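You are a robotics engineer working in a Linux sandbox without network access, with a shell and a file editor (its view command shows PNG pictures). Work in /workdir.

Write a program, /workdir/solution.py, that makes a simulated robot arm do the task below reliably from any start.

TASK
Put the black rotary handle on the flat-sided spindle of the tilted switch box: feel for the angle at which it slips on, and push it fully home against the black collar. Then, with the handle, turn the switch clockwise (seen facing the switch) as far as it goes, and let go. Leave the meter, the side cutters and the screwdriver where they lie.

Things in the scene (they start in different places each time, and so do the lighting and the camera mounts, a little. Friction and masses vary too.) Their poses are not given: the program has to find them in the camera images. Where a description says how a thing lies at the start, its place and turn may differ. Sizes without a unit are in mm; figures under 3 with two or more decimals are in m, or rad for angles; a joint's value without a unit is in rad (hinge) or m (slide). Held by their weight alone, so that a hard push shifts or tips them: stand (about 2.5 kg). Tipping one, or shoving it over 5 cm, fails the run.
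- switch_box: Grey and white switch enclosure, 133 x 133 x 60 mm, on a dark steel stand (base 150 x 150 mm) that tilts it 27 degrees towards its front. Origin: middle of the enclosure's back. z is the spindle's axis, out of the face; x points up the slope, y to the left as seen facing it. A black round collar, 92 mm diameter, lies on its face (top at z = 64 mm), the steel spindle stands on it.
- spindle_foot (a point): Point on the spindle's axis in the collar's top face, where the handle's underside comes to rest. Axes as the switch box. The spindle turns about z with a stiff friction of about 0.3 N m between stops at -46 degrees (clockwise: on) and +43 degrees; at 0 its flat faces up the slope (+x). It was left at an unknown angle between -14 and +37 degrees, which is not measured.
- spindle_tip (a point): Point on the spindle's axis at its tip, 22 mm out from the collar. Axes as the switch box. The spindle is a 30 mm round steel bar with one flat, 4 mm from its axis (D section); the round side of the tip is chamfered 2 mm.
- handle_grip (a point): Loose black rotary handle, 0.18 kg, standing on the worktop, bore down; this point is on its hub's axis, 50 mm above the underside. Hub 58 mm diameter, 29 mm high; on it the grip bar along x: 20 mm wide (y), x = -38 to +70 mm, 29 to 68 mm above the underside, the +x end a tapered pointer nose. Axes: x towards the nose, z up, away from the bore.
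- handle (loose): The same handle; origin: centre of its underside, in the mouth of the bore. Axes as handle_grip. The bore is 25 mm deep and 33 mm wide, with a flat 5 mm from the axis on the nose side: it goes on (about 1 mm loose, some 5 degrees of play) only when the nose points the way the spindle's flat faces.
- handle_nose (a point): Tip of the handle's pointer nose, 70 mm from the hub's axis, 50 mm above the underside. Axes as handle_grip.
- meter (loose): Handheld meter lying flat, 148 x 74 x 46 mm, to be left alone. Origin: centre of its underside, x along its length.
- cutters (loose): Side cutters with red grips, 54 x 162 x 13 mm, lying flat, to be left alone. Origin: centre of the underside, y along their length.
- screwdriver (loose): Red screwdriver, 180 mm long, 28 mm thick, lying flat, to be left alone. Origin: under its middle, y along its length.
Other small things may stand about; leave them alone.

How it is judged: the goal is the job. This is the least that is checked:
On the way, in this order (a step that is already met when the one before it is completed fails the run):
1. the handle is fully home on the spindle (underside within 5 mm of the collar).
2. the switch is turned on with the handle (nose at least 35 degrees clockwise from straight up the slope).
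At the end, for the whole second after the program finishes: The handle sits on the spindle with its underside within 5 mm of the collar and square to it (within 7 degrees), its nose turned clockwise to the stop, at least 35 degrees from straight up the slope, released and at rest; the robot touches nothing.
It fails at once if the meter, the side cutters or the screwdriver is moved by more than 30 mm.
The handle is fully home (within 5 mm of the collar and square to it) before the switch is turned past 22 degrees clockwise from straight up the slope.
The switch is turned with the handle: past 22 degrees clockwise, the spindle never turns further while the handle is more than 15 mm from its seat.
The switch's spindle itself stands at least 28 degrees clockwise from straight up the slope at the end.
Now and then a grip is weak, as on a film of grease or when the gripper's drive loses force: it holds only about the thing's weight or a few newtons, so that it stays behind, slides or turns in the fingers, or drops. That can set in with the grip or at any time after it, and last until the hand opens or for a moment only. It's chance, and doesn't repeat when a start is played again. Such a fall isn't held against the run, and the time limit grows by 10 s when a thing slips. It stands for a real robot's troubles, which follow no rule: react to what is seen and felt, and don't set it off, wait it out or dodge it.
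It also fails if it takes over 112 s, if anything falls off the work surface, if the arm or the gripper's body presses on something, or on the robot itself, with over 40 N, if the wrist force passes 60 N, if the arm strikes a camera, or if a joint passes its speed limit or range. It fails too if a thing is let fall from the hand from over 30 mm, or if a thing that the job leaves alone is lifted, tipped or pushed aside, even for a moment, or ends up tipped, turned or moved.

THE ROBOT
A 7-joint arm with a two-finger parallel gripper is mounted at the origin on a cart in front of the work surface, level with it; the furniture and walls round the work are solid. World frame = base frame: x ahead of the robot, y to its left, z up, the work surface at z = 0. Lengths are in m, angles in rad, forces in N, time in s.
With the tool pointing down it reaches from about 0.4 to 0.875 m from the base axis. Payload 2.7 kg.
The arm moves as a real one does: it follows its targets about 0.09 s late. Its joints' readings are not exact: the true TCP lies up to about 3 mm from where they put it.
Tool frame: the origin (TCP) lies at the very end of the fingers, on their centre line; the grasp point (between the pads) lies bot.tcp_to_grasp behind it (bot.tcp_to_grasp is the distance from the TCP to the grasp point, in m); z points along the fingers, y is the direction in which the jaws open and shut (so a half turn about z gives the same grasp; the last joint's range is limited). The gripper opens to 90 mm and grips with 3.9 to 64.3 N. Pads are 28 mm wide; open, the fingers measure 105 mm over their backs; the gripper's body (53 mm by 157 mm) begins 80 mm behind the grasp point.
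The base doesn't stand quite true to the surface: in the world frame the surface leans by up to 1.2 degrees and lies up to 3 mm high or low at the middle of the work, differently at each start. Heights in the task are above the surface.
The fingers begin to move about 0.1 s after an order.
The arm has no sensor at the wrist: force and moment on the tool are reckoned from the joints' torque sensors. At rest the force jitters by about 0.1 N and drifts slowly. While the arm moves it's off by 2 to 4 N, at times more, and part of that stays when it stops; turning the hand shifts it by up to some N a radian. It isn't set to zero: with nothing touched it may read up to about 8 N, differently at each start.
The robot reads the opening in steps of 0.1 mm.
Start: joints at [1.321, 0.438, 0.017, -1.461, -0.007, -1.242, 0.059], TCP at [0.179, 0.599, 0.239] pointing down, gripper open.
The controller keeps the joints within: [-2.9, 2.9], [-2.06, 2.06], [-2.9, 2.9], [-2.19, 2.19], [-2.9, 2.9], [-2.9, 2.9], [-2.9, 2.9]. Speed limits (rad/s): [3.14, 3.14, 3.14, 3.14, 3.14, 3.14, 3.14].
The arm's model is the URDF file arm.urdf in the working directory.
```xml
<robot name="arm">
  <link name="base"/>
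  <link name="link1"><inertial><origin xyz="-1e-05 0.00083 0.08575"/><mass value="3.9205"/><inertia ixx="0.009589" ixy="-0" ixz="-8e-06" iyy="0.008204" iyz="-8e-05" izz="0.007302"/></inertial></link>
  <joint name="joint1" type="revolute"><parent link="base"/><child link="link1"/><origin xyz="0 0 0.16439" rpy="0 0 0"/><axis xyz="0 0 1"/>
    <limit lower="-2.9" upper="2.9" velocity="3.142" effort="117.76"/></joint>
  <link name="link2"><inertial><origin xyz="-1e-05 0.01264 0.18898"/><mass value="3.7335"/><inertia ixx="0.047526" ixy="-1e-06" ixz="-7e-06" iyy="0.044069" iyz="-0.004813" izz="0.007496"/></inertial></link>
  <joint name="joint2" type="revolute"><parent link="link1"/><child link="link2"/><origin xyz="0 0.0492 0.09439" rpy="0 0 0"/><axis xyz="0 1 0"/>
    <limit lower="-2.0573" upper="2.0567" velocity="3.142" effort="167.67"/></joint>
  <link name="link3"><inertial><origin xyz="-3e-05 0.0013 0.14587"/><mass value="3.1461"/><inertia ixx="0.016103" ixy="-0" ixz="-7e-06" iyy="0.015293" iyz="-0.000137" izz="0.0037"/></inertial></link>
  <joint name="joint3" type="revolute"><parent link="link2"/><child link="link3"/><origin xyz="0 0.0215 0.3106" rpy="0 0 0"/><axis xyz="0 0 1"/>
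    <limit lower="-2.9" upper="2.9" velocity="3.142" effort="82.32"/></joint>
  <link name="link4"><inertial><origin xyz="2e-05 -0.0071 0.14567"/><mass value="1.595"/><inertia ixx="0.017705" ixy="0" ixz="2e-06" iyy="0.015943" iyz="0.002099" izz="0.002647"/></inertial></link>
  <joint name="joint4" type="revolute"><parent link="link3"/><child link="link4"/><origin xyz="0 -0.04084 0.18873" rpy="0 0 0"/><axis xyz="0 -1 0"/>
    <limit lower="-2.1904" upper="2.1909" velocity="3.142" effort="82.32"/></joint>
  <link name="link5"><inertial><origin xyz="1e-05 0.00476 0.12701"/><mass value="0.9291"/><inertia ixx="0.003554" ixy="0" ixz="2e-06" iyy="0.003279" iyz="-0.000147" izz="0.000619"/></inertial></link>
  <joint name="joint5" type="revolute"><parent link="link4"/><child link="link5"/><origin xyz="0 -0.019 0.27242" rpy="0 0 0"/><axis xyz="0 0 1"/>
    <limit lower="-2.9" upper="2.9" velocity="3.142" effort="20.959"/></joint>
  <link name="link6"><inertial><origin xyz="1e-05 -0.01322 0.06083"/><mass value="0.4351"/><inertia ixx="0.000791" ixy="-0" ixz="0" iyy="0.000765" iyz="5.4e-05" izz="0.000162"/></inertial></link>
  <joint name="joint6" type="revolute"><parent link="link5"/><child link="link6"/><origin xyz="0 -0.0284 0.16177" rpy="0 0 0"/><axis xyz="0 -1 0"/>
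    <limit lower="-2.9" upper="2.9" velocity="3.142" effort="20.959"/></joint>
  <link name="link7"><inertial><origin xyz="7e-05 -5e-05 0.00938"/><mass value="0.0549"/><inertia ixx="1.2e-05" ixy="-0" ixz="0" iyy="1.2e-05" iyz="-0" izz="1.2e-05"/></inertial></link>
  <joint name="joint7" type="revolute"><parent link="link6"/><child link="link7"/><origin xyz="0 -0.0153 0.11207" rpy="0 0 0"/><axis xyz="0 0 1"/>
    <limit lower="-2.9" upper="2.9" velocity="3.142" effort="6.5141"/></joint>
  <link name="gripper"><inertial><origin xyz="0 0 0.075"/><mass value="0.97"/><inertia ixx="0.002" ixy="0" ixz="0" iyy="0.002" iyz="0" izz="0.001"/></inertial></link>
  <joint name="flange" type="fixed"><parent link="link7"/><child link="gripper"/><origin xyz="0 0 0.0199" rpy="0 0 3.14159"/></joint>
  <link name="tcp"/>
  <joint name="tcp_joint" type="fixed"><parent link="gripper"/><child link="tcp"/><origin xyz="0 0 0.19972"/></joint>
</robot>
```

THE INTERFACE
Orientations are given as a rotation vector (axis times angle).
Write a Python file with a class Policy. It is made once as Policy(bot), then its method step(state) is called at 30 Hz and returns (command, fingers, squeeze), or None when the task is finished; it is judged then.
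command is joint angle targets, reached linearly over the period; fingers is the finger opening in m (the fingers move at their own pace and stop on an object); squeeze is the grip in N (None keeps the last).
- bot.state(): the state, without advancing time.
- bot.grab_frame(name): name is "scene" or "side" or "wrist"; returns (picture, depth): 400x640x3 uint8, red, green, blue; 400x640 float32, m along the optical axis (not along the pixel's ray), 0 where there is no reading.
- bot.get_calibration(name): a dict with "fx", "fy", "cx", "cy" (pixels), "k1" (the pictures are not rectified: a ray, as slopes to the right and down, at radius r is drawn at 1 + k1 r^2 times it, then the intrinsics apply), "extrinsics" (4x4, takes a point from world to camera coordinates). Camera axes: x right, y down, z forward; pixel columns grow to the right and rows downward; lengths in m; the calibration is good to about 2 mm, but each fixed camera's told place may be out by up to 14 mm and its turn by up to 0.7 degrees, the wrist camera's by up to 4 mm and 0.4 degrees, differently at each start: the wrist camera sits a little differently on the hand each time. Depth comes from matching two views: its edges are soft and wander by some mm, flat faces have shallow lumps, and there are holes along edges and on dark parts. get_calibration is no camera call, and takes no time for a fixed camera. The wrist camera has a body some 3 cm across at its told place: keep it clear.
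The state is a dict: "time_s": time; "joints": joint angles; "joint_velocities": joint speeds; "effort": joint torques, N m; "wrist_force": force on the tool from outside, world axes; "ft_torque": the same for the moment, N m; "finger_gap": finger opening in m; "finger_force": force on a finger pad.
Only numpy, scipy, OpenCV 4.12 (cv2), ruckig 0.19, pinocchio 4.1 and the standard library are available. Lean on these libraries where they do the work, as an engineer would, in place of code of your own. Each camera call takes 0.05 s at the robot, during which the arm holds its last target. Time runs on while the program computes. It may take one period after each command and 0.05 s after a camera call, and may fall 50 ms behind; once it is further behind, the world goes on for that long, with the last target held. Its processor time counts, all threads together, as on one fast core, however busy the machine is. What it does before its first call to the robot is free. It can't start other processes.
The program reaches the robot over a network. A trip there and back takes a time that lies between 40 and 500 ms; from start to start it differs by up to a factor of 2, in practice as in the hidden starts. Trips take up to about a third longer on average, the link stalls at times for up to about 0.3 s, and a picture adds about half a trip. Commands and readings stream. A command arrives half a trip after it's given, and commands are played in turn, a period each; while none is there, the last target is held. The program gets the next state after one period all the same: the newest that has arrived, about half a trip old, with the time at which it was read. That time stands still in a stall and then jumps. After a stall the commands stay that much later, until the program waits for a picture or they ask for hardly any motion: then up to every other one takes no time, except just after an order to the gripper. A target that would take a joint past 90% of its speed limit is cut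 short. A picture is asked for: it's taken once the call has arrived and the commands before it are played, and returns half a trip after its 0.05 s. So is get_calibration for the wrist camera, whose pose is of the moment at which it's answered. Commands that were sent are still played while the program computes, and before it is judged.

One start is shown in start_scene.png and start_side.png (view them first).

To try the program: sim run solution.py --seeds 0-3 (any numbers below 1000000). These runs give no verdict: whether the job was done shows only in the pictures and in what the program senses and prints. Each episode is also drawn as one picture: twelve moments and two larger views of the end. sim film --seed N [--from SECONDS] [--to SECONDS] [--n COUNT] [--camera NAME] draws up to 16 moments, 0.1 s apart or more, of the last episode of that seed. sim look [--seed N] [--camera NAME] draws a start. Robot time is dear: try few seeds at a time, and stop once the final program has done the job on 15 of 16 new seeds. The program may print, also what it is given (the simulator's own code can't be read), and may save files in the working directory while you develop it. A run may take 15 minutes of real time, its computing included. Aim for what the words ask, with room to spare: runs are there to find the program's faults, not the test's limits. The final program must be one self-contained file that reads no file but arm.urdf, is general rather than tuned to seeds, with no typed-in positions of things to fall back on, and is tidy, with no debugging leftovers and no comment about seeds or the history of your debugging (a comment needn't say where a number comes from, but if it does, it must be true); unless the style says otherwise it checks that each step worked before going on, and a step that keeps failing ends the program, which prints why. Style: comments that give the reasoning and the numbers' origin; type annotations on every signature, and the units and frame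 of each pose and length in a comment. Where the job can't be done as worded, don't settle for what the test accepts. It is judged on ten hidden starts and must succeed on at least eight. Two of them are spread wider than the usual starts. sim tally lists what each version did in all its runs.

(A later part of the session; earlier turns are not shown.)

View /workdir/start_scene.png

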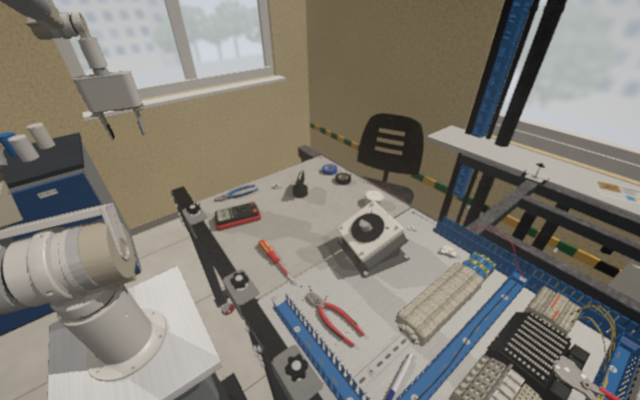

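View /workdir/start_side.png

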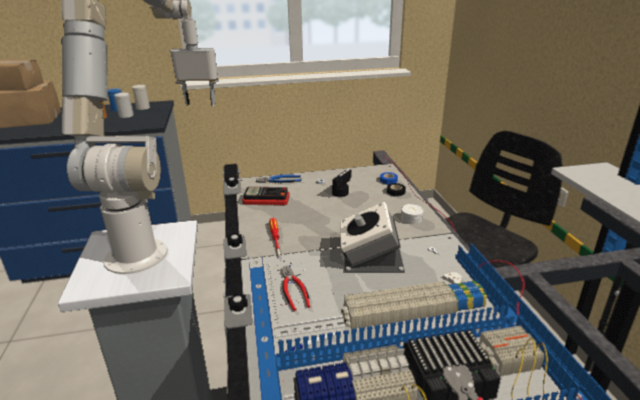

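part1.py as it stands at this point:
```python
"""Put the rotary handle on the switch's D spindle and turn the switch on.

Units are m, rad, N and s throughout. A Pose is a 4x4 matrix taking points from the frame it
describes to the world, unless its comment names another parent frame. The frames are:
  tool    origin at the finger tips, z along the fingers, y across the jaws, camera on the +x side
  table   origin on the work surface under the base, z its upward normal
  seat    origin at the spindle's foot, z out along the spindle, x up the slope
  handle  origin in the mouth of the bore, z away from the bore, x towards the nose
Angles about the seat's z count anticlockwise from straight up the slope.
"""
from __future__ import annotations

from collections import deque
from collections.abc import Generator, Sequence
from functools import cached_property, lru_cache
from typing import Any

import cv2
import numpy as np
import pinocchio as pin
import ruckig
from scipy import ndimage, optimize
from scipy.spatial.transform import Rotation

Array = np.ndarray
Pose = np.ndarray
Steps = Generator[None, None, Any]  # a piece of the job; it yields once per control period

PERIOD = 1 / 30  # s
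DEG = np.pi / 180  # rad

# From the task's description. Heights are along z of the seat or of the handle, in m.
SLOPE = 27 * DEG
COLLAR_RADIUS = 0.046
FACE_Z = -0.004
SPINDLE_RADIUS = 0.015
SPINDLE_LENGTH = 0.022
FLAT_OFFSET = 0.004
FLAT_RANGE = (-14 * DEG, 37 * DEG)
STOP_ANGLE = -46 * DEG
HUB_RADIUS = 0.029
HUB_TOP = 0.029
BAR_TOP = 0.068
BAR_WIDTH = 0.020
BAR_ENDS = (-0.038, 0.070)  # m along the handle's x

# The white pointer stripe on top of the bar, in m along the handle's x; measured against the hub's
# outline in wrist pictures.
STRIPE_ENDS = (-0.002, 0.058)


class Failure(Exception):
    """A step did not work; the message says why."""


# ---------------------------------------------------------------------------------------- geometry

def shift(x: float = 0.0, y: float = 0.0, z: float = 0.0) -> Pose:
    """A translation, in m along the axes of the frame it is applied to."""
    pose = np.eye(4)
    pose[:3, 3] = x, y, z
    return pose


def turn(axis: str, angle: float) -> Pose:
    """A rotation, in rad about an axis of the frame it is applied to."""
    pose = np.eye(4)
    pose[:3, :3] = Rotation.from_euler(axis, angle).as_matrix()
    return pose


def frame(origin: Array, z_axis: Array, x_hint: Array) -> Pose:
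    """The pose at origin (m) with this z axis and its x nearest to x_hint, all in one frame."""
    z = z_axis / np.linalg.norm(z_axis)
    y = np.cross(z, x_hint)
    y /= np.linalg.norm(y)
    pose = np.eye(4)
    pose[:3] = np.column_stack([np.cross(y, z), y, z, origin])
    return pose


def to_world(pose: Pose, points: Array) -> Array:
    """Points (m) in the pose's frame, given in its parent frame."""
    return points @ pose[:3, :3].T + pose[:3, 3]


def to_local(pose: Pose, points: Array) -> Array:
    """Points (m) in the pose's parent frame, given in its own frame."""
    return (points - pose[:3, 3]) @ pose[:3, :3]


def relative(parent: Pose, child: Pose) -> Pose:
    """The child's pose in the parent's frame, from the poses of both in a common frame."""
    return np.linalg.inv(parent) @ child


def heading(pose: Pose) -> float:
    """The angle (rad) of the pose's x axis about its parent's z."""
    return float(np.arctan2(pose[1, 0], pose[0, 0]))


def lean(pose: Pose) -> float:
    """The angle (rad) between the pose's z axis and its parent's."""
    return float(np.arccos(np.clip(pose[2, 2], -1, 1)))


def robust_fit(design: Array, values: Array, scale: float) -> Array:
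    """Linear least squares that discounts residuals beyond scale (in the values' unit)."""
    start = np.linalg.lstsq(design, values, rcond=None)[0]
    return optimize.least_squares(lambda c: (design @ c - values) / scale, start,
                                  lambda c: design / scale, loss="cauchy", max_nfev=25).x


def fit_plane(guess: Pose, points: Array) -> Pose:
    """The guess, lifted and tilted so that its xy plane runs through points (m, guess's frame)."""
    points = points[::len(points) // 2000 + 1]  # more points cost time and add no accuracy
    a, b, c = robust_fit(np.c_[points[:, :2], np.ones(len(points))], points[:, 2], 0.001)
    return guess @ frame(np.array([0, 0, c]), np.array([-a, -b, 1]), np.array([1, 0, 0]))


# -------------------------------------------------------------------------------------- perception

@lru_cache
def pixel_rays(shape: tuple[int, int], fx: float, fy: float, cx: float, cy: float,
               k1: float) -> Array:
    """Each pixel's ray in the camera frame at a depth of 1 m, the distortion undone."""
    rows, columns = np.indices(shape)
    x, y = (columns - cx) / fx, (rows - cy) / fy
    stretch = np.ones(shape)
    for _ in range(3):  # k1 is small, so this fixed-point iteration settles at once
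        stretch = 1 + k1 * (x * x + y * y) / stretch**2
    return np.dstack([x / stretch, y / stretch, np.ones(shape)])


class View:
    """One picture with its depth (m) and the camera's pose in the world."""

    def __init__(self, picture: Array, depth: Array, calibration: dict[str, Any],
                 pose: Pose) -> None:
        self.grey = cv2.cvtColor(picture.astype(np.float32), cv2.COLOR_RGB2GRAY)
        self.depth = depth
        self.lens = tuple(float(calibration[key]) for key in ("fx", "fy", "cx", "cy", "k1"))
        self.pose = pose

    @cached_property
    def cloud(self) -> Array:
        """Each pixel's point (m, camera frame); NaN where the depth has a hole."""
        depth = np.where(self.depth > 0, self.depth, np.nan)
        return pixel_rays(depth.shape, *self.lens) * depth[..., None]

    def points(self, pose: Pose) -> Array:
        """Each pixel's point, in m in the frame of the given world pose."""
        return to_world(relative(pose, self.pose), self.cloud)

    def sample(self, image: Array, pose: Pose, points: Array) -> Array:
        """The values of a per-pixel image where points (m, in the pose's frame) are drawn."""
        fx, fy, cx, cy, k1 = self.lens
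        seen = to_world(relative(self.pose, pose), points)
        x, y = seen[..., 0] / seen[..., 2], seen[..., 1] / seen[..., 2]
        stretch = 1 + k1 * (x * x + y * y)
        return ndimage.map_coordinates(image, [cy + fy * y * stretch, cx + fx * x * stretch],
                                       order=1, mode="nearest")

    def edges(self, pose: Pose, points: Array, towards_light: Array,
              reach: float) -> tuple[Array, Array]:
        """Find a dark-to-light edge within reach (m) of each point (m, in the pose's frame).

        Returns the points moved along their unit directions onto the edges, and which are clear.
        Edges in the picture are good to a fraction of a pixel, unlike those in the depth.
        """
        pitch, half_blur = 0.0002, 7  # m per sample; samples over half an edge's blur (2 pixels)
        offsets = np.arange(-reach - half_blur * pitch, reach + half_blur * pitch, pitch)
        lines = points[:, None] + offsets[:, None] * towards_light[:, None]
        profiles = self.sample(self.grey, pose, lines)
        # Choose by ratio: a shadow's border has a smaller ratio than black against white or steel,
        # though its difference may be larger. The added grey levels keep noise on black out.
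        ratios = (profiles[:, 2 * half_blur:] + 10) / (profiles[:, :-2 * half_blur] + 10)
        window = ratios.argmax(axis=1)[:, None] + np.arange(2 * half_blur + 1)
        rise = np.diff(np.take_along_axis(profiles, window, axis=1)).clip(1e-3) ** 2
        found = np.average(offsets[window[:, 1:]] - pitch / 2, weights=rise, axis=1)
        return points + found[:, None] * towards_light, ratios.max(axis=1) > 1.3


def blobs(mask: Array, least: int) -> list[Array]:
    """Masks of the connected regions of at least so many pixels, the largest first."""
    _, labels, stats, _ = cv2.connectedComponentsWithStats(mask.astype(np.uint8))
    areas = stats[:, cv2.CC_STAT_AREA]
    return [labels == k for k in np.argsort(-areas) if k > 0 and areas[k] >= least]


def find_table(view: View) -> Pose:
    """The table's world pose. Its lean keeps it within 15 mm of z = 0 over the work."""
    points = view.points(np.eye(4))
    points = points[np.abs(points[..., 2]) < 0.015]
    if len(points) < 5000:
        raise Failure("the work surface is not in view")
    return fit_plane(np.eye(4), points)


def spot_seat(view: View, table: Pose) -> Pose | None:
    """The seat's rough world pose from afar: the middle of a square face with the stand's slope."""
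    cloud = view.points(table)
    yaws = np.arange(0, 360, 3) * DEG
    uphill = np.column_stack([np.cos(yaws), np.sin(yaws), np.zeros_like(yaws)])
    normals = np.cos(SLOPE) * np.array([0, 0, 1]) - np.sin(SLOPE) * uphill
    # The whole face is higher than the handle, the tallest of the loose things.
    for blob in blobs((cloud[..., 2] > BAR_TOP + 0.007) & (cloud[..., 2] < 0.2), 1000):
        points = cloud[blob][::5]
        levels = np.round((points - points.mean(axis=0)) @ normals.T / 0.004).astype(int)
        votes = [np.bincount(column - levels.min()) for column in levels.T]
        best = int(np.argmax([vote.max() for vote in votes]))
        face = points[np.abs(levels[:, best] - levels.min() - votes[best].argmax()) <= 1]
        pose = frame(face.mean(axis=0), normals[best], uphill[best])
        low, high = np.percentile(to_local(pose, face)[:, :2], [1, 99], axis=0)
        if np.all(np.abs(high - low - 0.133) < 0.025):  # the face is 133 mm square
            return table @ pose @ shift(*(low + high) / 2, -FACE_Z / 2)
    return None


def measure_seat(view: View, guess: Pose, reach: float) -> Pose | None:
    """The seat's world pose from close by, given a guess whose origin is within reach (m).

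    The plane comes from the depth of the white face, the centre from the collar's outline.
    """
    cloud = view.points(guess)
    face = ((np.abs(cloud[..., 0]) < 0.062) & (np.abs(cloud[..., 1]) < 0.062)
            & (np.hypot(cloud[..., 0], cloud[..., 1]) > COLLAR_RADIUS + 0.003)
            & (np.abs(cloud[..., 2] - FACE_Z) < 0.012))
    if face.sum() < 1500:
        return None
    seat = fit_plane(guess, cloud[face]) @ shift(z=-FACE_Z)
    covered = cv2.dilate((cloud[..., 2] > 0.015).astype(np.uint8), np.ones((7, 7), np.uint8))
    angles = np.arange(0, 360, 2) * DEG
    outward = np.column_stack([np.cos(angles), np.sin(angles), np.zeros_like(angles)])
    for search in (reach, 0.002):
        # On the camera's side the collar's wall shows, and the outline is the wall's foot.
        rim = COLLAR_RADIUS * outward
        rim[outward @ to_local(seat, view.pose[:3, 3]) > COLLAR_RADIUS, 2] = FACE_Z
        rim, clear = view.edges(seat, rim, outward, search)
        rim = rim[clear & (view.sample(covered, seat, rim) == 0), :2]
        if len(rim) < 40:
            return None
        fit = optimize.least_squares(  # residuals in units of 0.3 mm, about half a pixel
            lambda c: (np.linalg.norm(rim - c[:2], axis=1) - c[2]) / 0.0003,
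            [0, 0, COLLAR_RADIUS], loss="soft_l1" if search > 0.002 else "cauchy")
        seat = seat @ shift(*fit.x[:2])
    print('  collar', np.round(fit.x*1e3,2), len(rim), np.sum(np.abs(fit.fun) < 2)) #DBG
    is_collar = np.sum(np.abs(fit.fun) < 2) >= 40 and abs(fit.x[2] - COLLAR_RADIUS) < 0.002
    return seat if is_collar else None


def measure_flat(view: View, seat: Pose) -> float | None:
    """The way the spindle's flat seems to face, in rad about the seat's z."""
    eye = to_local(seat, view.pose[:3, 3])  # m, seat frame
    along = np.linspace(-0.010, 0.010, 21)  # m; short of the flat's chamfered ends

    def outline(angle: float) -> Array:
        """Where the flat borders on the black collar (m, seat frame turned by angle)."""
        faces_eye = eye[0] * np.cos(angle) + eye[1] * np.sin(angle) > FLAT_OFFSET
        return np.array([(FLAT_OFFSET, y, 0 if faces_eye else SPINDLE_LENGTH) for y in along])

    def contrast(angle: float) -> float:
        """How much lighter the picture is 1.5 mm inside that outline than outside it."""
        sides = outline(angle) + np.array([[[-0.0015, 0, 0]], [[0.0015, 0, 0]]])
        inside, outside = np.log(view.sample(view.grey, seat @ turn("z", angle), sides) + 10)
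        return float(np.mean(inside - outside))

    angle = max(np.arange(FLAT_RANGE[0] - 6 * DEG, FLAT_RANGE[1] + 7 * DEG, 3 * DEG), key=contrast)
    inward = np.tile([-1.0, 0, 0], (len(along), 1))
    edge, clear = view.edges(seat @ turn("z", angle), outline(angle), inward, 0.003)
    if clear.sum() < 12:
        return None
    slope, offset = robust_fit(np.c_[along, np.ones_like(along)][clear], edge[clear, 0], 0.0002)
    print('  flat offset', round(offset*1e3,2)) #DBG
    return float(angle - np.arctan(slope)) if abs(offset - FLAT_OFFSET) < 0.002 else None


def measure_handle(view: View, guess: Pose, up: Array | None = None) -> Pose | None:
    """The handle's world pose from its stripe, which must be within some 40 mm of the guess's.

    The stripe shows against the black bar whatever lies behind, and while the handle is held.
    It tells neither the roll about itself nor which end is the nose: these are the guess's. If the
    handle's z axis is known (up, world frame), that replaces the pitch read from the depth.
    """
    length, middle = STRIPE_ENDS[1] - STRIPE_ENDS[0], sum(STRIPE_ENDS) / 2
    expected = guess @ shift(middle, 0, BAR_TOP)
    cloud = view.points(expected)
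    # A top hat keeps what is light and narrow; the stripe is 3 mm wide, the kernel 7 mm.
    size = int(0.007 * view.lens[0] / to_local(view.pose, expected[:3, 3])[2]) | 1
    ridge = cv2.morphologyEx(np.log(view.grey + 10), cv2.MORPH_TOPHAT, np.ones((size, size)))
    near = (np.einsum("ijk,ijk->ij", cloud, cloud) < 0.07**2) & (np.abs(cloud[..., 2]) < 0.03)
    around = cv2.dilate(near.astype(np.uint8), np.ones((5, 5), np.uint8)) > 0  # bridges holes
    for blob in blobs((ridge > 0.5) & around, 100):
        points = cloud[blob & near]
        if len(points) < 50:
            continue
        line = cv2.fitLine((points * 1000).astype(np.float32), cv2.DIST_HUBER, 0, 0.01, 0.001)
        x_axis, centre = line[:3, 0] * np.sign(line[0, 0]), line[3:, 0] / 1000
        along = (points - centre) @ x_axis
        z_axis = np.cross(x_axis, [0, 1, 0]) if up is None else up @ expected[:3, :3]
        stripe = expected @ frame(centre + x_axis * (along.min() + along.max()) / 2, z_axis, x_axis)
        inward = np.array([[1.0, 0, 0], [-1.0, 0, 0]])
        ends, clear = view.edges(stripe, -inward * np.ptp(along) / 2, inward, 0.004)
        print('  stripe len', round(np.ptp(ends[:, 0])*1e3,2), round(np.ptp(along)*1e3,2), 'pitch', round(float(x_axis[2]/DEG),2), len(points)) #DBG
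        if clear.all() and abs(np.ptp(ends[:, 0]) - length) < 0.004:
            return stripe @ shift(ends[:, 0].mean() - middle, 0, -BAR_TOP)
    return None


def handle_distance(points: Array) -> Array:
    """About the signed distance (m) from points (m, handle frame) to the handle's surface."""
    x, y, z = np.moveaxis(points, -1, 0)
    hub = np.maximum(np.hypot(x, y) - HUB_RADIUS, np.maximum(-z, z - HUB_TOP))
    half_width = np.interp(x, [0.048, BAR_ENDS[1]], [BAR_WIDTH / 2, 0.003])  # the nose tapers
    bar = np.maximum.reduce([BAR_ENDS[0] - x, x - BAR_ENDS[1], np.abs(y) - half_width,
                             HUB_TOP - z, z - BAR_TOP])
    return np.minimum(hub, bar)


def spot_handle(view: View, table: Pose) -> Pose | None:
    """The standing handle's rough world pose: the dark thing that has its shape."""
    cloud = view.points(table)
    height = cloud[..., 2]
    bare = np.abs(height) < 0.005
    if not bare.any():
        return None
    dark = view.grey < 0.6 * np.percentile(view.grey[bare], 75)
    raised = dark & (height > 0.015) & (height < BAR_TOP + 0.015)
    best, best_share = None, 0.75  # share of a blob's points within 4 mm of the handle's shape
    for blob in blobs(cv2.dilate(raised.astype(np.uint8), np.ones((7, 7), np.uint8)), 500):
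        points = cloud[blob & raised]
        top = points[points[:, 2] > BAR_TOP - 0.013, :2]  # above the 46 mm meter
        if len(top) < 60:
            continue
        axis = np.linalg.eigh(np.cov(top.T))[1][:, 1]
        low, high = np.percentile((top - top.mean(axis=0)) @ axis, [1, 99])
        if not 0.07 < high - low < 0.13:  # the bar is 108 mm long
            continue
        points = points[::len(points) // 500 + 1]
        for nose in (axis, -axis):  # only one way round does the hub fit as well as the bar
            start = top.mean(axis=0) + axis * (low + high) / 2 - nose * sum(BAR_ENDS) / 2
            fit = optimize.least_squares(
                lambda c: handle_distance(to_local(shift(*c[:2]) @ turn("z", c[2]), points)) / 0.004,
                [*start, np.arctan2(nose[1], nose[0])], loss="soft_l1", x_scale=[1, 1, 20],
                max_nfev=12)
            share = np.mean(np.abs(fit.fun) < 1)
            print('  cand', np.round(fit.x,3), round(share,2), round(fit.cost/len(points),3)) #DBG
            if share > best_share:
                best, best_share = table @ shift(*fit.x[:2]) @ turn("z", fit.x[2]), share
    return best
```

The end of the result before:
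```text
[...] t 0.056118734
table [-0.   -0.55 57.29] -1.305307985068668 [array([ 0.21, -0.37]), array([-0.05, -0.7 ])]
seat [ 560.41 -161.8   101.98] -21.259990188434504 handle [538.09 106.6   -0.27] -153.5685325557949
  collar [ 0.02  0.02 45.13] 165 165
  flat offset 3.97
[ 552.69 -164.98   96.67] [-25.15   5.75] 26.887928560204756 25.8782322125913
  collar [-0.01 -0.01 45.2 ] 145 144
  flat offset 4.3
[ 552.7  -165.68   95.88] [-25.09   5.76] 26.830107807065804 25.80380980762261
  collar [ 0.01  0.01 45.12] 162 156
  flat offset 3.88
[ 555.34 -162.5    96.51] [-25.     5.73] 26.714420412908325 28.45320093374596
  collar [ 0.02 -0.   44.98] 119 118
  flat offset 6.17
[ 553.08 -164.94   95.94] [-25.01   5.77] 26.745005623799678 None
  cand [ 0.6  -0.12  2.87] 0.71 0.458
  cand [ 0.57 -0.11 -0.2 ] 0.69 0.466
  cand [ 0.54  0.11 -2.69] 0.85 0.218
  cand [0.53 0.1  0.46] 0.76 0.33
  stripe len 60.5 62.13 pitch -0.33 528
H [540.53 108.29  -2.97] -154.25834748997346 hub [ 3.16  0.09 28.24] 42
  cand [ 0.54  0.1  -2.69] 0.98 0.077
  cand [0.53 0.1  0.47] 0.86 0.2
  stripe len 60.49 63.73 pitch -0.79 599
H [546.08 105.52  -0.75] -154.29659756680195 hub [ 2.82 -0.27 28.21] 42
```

```bash
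cd /workdir; python3 - <<'E'
s=open('part1.py').read()
s=s.replace("STRIPE_ENDS = (-0.002, 0.058)","STRIPE_ENDS = (-0.005, 0.055)")
s=s.replace("""        rise = np.diff(np.take_along_axis(profiles, window, axis=1)).clip(1e-3) ** 2
""","""        # Blur is symmetric in light, not in grey levels, so undo the usual gamma of 2.2.
        rise = np.diff(np.take_along_axis(profiles, window, axis=1) ** 2.2).clip(1e-3) ** 2
""")
s=s.replace("def spot_handle(view: View, table: Pose)","def spot_handle(view: View, table: Pose, seat: Pose)")
s=s.replace("""    raised = dark & (height > 0.015) & (height < BAR_TOP + 0.015)
""","""    from_stand = np.abs(view.points(stand_pose(table, seat))[..., :2]).max(axis=-1)
    raised = dark & (height > 0.015) & (height < BAR_TOP + 0.015) & (from_stand > 0.08)
""")
s=s.replace("def spot_handle(",'''def stand_pose(table: Pose, seat: Pose) -> Pose:
    """The world pose of the stand's 150 mm base, taken to lie under the middle of the box."""
    middle = relative(table, seat @ shift(z=-0.034))
    return table @ shift(*middle[:2, 3]) @ turn("z", heading(middle))


def spot_handle(''')
open('part1.py','w').write(s)
E
cat > part2.py <<'E'

# ------------------------------------------------------------------------------------------ motion

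class Kinematics:
    """Forward and inverse kinematics of the TCP; joint angles are in rad."""

    def __init__(self) -> None:
        self.model = pin.buildModelFromUrdf("arm.urdf")
        self.data = self.model.createData()
        self.tcp = self.model.getFrameId("tcp")

    def forward(self, joints: Array) -> Pose:
        """The tool's world pose."""
        pin.framesForwardKinematics(self.model, self.data, joints)
        return self.data.oMf[self.tcp].homogeneous.copy()

    def follow(self, goal: Pose, joints: Array, margin: float = 0.03) -> Array | None:
        """Joints near the given ones for a world tool pose, margin (rad) inside their limits."""
        low = self.model.lowerPositionLimit + margin
        high = self.model.upperPositionLimit - margin
        joints = np.clip(joints, low, high)
        # A faint pull of joint 3 towards zero keeps the elbow up, unless a limit needs it swung.
        elbow_up = 0.002 * np.eye(7)[2]
        for _ in range(40):
            pose = self.forward(joints)
            error = np.r_[goal[:3, 3] - pose[:3, 3], pin.log3(goal[:3, :3] @ pose[:3, :3].T)]
            jacobian = pin.computeFrameJacobian(self.model, self.data, joints, self.tcp,
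                                                pin.LOCAL_WORLD_ALIGNED)
            step = optimize.lsq_linear(np.vstack([jacobian, elbow_up]),
                                       np.r_[error, -elbow_up @ joints],
                                       (low - joints, high - joints), method="bvls").x
            joints = joints + step / max(1.0, np.abs(step).max() / 0.3)
            if np.abs(step).max() < 1e-4:
                return joints if np.abs(error).max() < 3e-4 else None
        return None

    def solve(self, goal: Pose, margin: float = 0.06) -> Array | None:
        """Elbow-up joints for a world tool pose, margin (rad) inside their limits, if any."""
        joints = np.array([np.arctan2(goal[1, 3], goal[0, 3]), 0.4, 0, -1.6, 0, -1.1, 0])
        joints[6] = heading(relative(self.forward(joints), goal))
        return self.follow(goal, joints, margin)


def progress(rate: float) -> Array:
    """A smooth rise from 0 to 1, one value per period, never faster than rate (1/s)."""
    wish = ruckig.InputParameter(1)
    rate = min(rate, 10.0)
    wish.target_position = [1.0]
    # Full speed comes after about half a second, gently enough for what is held.
    wish.max_velocity, wish.max_acceleration, wish.max_jerk = [rate], [3 * rate], [18 * rate]
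    path = ruckig.Trajectory(1)
    ruckig.Ruckig(1).calculate(wish, path)
    times = np.linspace(0, path.duration, int(path.duration / PERIOD) + 2)[1:]
    return np.array([path.at_time(t)[0][0] for t in times])


class Robot:
    """The arm, gripper and wrist camera: the newest state, the current orders, basic moves."""

    def __init__(self, bot: Any) -> None:
        self.bot = bot
        self.kinematics = Kinematics()
        self.state: dict[str, Any] = bot.state()
        self.stalled = False  # the link has brought no new state in this period
        self.wrenches: deque[Array] = deque(maxlen=3)  # N and N m, world axes
        self.joints: Array = self.state["joints"].copy()  # rad, as ordered
        self.opening = 0.09  # m, as ordered
        self.mount = relative(  # the wrist camera's pose in the tool frame
            self.tool, np.linalg.inv(bot.get_calibration("wrist")["extrinsics"]))

    def update(self, state: dict[str, Any]) -> None:
        """Take in this period's state."""
        self.stalled = state["time_s"] <= self.state["time_s"]
        self.state = state
        self.wrenches.append(np.r_[state["wrist_force"], state["ft_torque"]])
        LOG.append((state, self.joints.copy(), self.opening, TAG[0])) #DBG

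    @property
    def tool(self) -> Pose:
        """The tool's world pose as read."""
        return self.kinematics.forward(self.state["joints"])

    @property
    def target(self) -> Pose:
        """The tool's world pose as ordered."""
        return self.kinematics.forward(self.joints)

    @property
    def wrench(self) -> Array:
        """Force (N) and moment (N m) on the tool over the last 0.1 s; world axes, not zeroed."""
        return np.mean(self.wrenches, axis=0)

    def aim(self, goal: Pose) -> None:
        """Order a world tool pose close to the last one."""
        joints = self.kinematics.follow(goal, self.joints)
        if joints is None or np.abs(joints - self.joints).max() > 2.5 * PERIOD:  # limit: 3.14 rad/s
            raise Failure("the arm cannot follow the path")
        self.joints = joints

    def pause(self, seconds: float) -> Steps:
        """Keep the orders as they are."""
        for _ in range(round(seconds / PERIOD)):
            yield

    def settle(self) -> Steps:
        """Wait, for up to 1.5 s, until the readings show the arm at rest at its target."""
        for _ in range(45):
            yield
            if (np.abs(self.state["joints"] - self.joints).max() < 0.01
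                    and np.abs(self.state["joint_velocities"]).max() < 0.01):
                break
        yield from self.pause(0.1)

    def swing(self, goal: Pose, speed: float = 1.5) -> Steps:
        """Move to a world tool pose in joint space, at up to speed (rad/s) and about 0.6 m/s."""
        start, end = self.joints, self.kinematics.solve(goal)
        if end is None:
            raise Failure("a pose is out of the arm's reach")
        distance = np.linalg.norm(goal[:3, 3] - self.target[:3, 3])
        for share in progress(1 / max(np.abs(end - start).max() / speed, distance / 0.6, 1e-3)):
            self.joints = start + share * (end - start)
            yield

    def glide(self, goal: Pose, speed: float = 0.2, spin: float = 1.0) -> Steps:
        """Move straight to a world tool pose, at up to speed (m/s) and spin (rad/s)."""
        start = self.target
        travel = goal[:3, 3] - start[:3, 3]
        twist = pin.log3(start[:3, :3].T @ goal[:3, :3])
        seconds = max(np.linalg.norm(travel) / speed, np.linalg.norm(twist) / spin, 1e-3)
        for share in progress(1 / seconds):
            pose = shift(*share * travel) @ start
            pose[:3, :3] = start[:3, :3] @ pin.exp3(share * twist)
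            self.aim(pose)
            yield

    def set_fingers(self, opening: float) -> Steps:
        """Order an opening (m); wait, for up to 3 s, until the fingers reach it or hold a thing."""
        self.opening = opening
        gaps: deque[float] = deque(maxlen=5)  # m
        for _ in range(90):
            yield
            gap = self.state["finger_gap"]
            if not self.stalled:
                gaps.append(gap)
            holding = (gap > opening and self.state["finger_force"] > 0.2
                       and len(gaps) == gaps.maxlen and np.ptp(gaps) < 0.0003)
            if holding or abs(gap - opening) < 0.001:
                return

    def look(self) -> Generator[None, None, View]:
        """Take a wrist picture with the arm at rest, so that the joints tell the camera's pose."""
        yield from self.pause(0.3)  # three times the arm's lag; the picture queues behind this
        picture, depth = self.bot.grab_frame("wrist")
        calibration = self.bot.get_calibration("wrist")
        self.update(self.bot.state())
        VIEWS.append((TAG[0], picture, depth, calibration, self.tool @ self.mount, self.tool)) #DBG
        return View(picture, depth, calibration, self.tool @ self.mount)

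E
cat > part3.py <<'E'

# ----------------------------------------------------------------------------------------- the job
SQUEEZE = 50.0
def tool_over(height: float, tilt: float, spin: float = 0.0) -> Pose:
    return turn("y", tilt) @ turn("z", spin) @ shift(-0.035, 0, height) @ turn("x", np.pi)
def grip(tilt: float) -> Pose:
    return shift(z=0.048) @ turn("y", tilt) @ shift(z=-0.0115) @ turn("x", np.pi)

class Policy:
    def __init__(self, bot: Any) -> None:
        cv2.setNumThreads(1)
        self.robot = Robot(bot)
        self.steps = self.run()
    def step(self, state):
        self.robot.update(state)
        try:
            next(self.steps)
        except StopIteration:
            dump(self);return None
        except Failure as f:
            print("Gave up:", f);dump(self);return None
        return self.robot.joints, self.robot.opening, SQUEEZE
    def run(self):
        r=self.robot;K=r.kinematics
        yield from r.swing(shift(.6,.03,.36)@turn('x',np.pi))
        v=yield from r.look()
        table=find_table(v);seat=spot_seat(v,table);handle=spot_handle(v,table,seat)
        seats=[];tools=[];flats=[]
        for spin in (-60,0,60):
            g=next(g for g in (seat@tool_over(.07,t*DEG,spin*DEG) for t in (10,18,27,35)) if K.solve(g) is not None)
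            yield from r.swing(g)
            v=yield from r.look()
            s=measure_seat(v,seat,.014);seats.append(s);tools.append(r.tool);flats.append(measure_flat(v,s));seat=s
        A=np.vstack([np.c_[np.eye(3),-t[:3,:2]] for t in tools]);b=np.concatenate([s[:3,3] for s in seats])
        x=np.linalg.lstsq(A,b)[0];print('cal',x*1e3,(A@x-b)*1e3,np.array(flats)/DEG)
        r.mount=shift(*x[3:])@r.mount
        self.seat=seat=frame(x[:3],np.mean([s[:3,2] for s in seats],0),table[:3,2])
        flat=np.median([heading(relative(seat,s@turn('z',f))) for s,f in zip(seats,flats)])
        tilt=next(t for t in np.arange(0,31,5)*DEG if all(K.solve(seat@turn('z',a)@shift(z=z)@grip(t),.08) is not None for a in (-55*DEG,0,flat+.1) for z in (0,.04)))
        print('tilt',tilt/DEG,'flat',flat/DEG)
        yield from r.glide(shift(z=.05)@r.target)
        yield from r.swing(handle@shift(-.01,0,.17)@grip(tilt))
        yield from r.glide(handle@shift(-.01,0,.06)@grip(tilt))
        v=yield from r.look();up=find_table(v)[:3,2]
        handle=measure_handle(v,handle,up)
        r.opening=.05
        yield from r.glide(handle@shift(z=.04)@grip(tilt))
        yield from r.glide(handle@grip(tilt),.08)
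        mark(r,'close')
        yield from r.set_fingers(0)
        v=yield from r.look()
        nominal=np.linalg.inv(grip(tilt))
        h0=relative(r.tool,measure_handle(v,r.tool@nominal,(r.tool@nominal)[:3,2]));show('h0',grip(tilt)@h0)
        show('free',grip(tilt)@relative(r.tool,measure_handle(v,r.tool@nominal)))
        mark(r,'lift')
        yield from r.glide(shift(z=.015)@r.target)
        v=yield from r.look();show('free',grip(tilt)@relative(r.tool,measure_handle(v,r.tool@nominal)))
        yield from r.glide(shift(z=.16)@r.target)
        G=np.linalg.inv(h0)
        yield from r.swing(seat@turn('z',flat)@shift(z=.08)@G,1.2)
        yield from r.glide(seat@turn('z',flat)@shift(z=.03)@G)
        mark(r,'hover')
        v=yield from r.look();show('free',grip(tilt)@relative(r.tool,measure_handle(v,r.tool@nominal)))
        s=measure_seat(v,seat,.004);show('seat',relative(seat,s));self.seat=seat=frame(s[:3,3],seat[:3,2],seat[:3,0]);self.held=h0
        yield from r.glide(seat@turn('z',flat)@shift(z=.027)@G)
        yield from r.settle();mark(r,'insert')
        z=.027;w0=r.wrench
        while z>-.01 and (r.wrench-w0)[:3]@seat[:3,2]<12:
            if not r.stalled:z-=.006*PERIOD
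            r.aim(seat@turn('z',flat)@shift(z=z)@G);yield
        mark(r,'home');v=yield from r.look();show('free',grip(tilt)@relative(r.tool,measure_handle(v,r.tool@nominal)))
        s=measure_seat(v,seat,.004);show('seat',relative(seat,s));show('on',relative(s,measure_handle(v,r.tool@nominal)))
        if z>.005:return
        z+=.001
        a=flat;mark(r,'turn')
        while a>-55*DEG:
            a-=(25 if a>-38*DEG else 7)*DEG*PERIOD
            r.aim(seat@turn('z',a)@shift(z=z)@G);yield
        yield from r.pause(.5);mark(r,'open')
        yield from r.set_fingers(.05)
        yield from r.glide(seat@turn('z',a)@shift(z=.06)@G)
        v=yield from r.look()
        s=measure_seat(v,seat,.004);show('seat',relative(seat,s));show('on',relative(s,measure_handle(v,seat@turn('z',a))))
E
cat > dbg.py <<'E'

import pickle,os
LOG=[];VIEWS=[];TAG=['start']
np.set_printoptions(precision=2,suppress=True,linewidth=170)
def mark(r,t): TAG[0]=t;print('[%.1f] %s'%(r.state['time_s'],t))
def show(n,T): print(' ',n,None if T is None else (T[:3,3]*1e3,Rotation.from_matrix(T[:3,:3]).as_euler('xyz')/DEG))
def dump(p):
    n='%04d'%(int(abs(LOG[0][0]['effort'][1])*1e3)%10000);print('log',n)
    pickle.dump((LOG,VIEWS,getattr(p,'seat',None),getattr(p,'held',None)),open('/workdir/data/r_%s.pkl'%n,'wb'))
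E
cat part1.py part2.py part3.py dbg.py > dev.py; sim run dev.py --seeds 0-3
```

```text
seed 0: ran (39.64 s, 0.17 s of it while the program computed)
  peaks (forces smoothed over 0.04 s; joint_speed as a share of its limit): {'wrist_N': 19.39, 'joint_speed': 0.48}
  printed:
      cand [0.62 0.13 1.67] 0.96 0.096
      cand [ 0.62  0.14 -1.43] 0.83 0.258
      collar [ 0.01  0.01 45.53] 180 176
      flat offset 3.77
      collar [ 0.    0.   45.46] 180 178
      flat offset 3.78
      collar [ 0.01 -0.   45.46] 180 180
      flat offset 3.65
    cal [ 593.33 -166.88  102.17    2.08   -0.34] [ 0.26  0.3   0.12 -0.05 -0.71 -0.44 -0.21  0.42  0.32] [35.46 35.66 35.82]
    tilt 0.0 flat 34.20631255070696
      stripe len 59.94 61.24 pitch -0.77 689
    [15.0] close
      stripe len 59.95 60.75 pitch -0.45 1165
      h0 (array([-0.17, -0.81,  0.52]), array([-0.  ,  0.  ,  0.07]))
      stripe len 59.78 60.75 pitch -0.45 1165
      free (array([-0.65, -0.81,  0.72]), array([0.  , 0.45, 0.07]))
    [16.7] lift
      stripe len 60.02 62.01 pitch -0.27 1159
      free (array([-0.56, -0.77,  0.62]), array([-0.  ,  0.27, -0.02]))
    [21.7] hover
      stripe len 59.98 61.74 pitch -0.24 1174
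      free (array([-0.5 , -0.74,  0.71]), array([0.  , 0.24, 0.01]))
      collar [ 0.   -0.   45.53] 93 93
      seat (array([ 0.01, -0.16,  0.2 ]), array([0.07, 0.02, 0.  ]))
    [23.7] insert
    [28.9] home
      stripe len 60.04 61.94 pitch -0.47 1168
      free (array([-0.66, -0.81,  0.78]), array([0.  , 0.47, 0.01]))
      collar [-0.   -0.01 45.49] 111 111
      seat (array([ 2.7 , -0.59, -1.26]), array([0.02, 0.12, 0.  ]))
      stripe len 60.04 61.94 pitch -0.47 1168
      on (array([-0.52, -0.25,  0.47]), array([-0.26,  0.19, 34.12]))
    [29.9] turn
    [35.7] open
      collar [ 0.01  0.03 45.47] 117 114
      seat (array([ 2.44,  0.93, -1.23]), array([ 0.02, -0.47, -0.  ]))
      stripe len 59.77 61.08 pitch -0.29 660
      on (array([-0.74, -1.01,  0.48]), array([ -0.35,   0.57, -50.91]))
    log 2365
seed 1: ran (36.1 s, 0.14 s of it while the program computed)
  peaks (forces smoothed over 0.04 s; joint_speed as a share of its limit): {'wrist_N': 20.8, 'joint_speed': 0.47}
  printed:
      cand [ 0.63 -0.11  3.  ] 0.86 0.22
      cand [ 0.61 -0.1  -0.13] 0.94 0.116
      collar [ 0.02 -0.01 45.82] 180 176
      flat offset 3.87
      collar [-0.    0.   45.79] 180 180
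      flat offset 3.8
      collar [ 0.02 -0.02 45.76] 180 174
      flat offset 3.77
    cal [563.72 156.35  99.75   2.47   2.34] [ 0.14 -0.57  0.3  -0.58  0.67 -0.86  0.44 -0.1   0.56] [-17.17 -17.18 -17.38]
    tilt 0.0 flat -12.393120369881878
      stripe len 60.12 61.14 pitch -0.5 652
    [14.5] close
      stripe len 60.13 61.9 pitch 0.14 1131
      h0 (array([0.67, 0.46, 0.94]), array([-0.  ,  0.  ,  0.09]))
      stripe len 60.19 61.9 pitch 0.14 1131
      free (array([0.83, 0.46, 0.88]), array([-0.  , -0.14,  0.09]))
    [16.1] lift
      stripe len 60.19 61.57 pitch 0.11 1126
      free (array([0.79, 0.42, 0.9 ]), array([-0.  , -0.11,  0.03]))
    [20.8] hover
      stripe len 60.43 61.34 pitch 0.27 1125
      free (array([0.96, 0.52, 0.89]), array([ 0.  , -0.27, -0.02]))
      collar [ 0.02 -0.01 45.79] 90 90
      seat (array([0.38, 1.48, 0.13]), array([ 0.04, -0.11, -0.  ]))
    [22.7] insert
    [27.5] home
      stripe len 60.43 61.53 pitch 0.14 1121
      free (array([0.86, 0.46, 0.95]), array([-0.  , -0.14,  0.06]))
      collar [ 0.01 -0.   45.77] 109 109
      seat (array([ 1.81, -1.37, -0.67]), array([-0.08, -0.27,  0.  ]))
      stripe len 60.43 61.53 pitch 0.14 1121
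      on (array([0.12, 1.3 , 0.77]), array([  0.05,  -0.02, -12.41]))
    [28.4] turn
    [32.3] open
      collar [ 0.07 -0.03 45.82] 120 119
      seat (array([ 3.81, -0.89, -0.5 ]), array([-0.22, -0.48,  0.  ]))
      stripe len 60.17 60.93 pitch 0.23 621
      on (array([-0.09, -1.24,  0.83]), array([ -0.25,   0.25, -51.49]))
    log 7648
seed 2: ran (28.43 s, 0.1 s of it while the program computed)
  peaks (forces smoothed over 0.04 s; joint_speed as a share of its limit): {'wrist_N': 2.96, 'joint_speed': 0.48}
  printed:
      cand [ 0.54  0.11 -2.7 ] 0.96 0.102
      cand [0.52 0.1  0.44] 0.83 0.276
      collar [ 0.01  0.01 45.4 ] 180 178
      flat offset 3.73
      collar [-0.01  0.03 45.45] 180 172
      flat offset 3.77
      collar [-0.01 -0.01 45.43] 180 180
      flat offset 3.72
    cal [ 555.43 -165.62   97.25    2.61   -0.84] [ 0.32  0.24  0.16 -0.18 -0.69 -0.55 -0.15  0.44  0.39] [23.61 23.29 23.31]
    tilt 0.0 flat 19.498030589102996
      stripe len 59.71 60.55 pitch -0.36 670
    [18.4] close
      stripe len 59.94 61.29 pitch -0.19 1168
      h0 (array([-1.09,  0.15,  0.97]), array([ 0.  ,  0.  , -0.13]))
      stripe len 59.86 61.29 pitch -0.19 1168
      free (array([-1.3 ,  0.15,  1.05]), array([-0.  ,  0.19, -0.13]))
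    [20.5] lift
      stripe len 59.84 61.12 pitch -0.45 1169
      free (array([-1.62,  0.06,  1.14]), array([0.  , 0.45, 0.02]))
    Gave up: the arm cannot follow the path
    log 1827
seed 3: ran (24.2 s, 0.12 s of it while the program computed)
  peaks (forces smoothed over 0.04 s; joint_speed as a share of its limit): {'wrist_N': 2.43, 'joint_speed': 0.47}
  printed:
      cand [ 0.6  -0.2   1.19] 0.97 0.106
      cand [ 0.61 -0.18 -1.96] 0.8 0.31
      collar [ 0.02  0.02 45.78] 180 178
      flat offset 3.73
      collar [-0.    0.01 45.75] 180 180
      flat offset 3.72
      collar [-0.01 -0.01 45.75] 180 180
      flat offset 3.76
    cal [537.48 163.31 100.2    0.72  -0.06] [ 0.01  0.12  0.43 -0.01 -0.31 -0.3  -0.    0.19 -0.13] [-7.91 -8.01 -7.95]
    tilt 0.0 flat -7.8675287819288195
      stripe len 60.39 61.11 pitch -0.46 684
    [15.6] close
      stripe len 60.33 61.9 pitch -0.0 1132
      h0 (array([0.32, 0.05, 0.95]), array([-0.  ,  0.  , -0.06]))
      stripe len 60.33 61.9 pitch -0.0 1132
      free (array([0.31, 0.05, 0.95]), array([-0.  ,  0.  , -0.06]))
    [17.4] lift
      stripe len 60.3 61.45 pitch -0.18 1143
      free (array([0.12, 0.06, 1.02]), array([-0.  ,  0.18, -0.13]))
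    Gave up: the arm cannot follow the path
    log 7332
seed 0 drawn, picture: /workdir/pics/film_16_0.png
seed 1 drawn, picture: /workdir/pics/film_16_1.png
seed 2 drawn, picture: /workdir/pics/film_16_2.png
seed 3 drawn, picture: /workdir/pics/film_16_3.png
4 run
```

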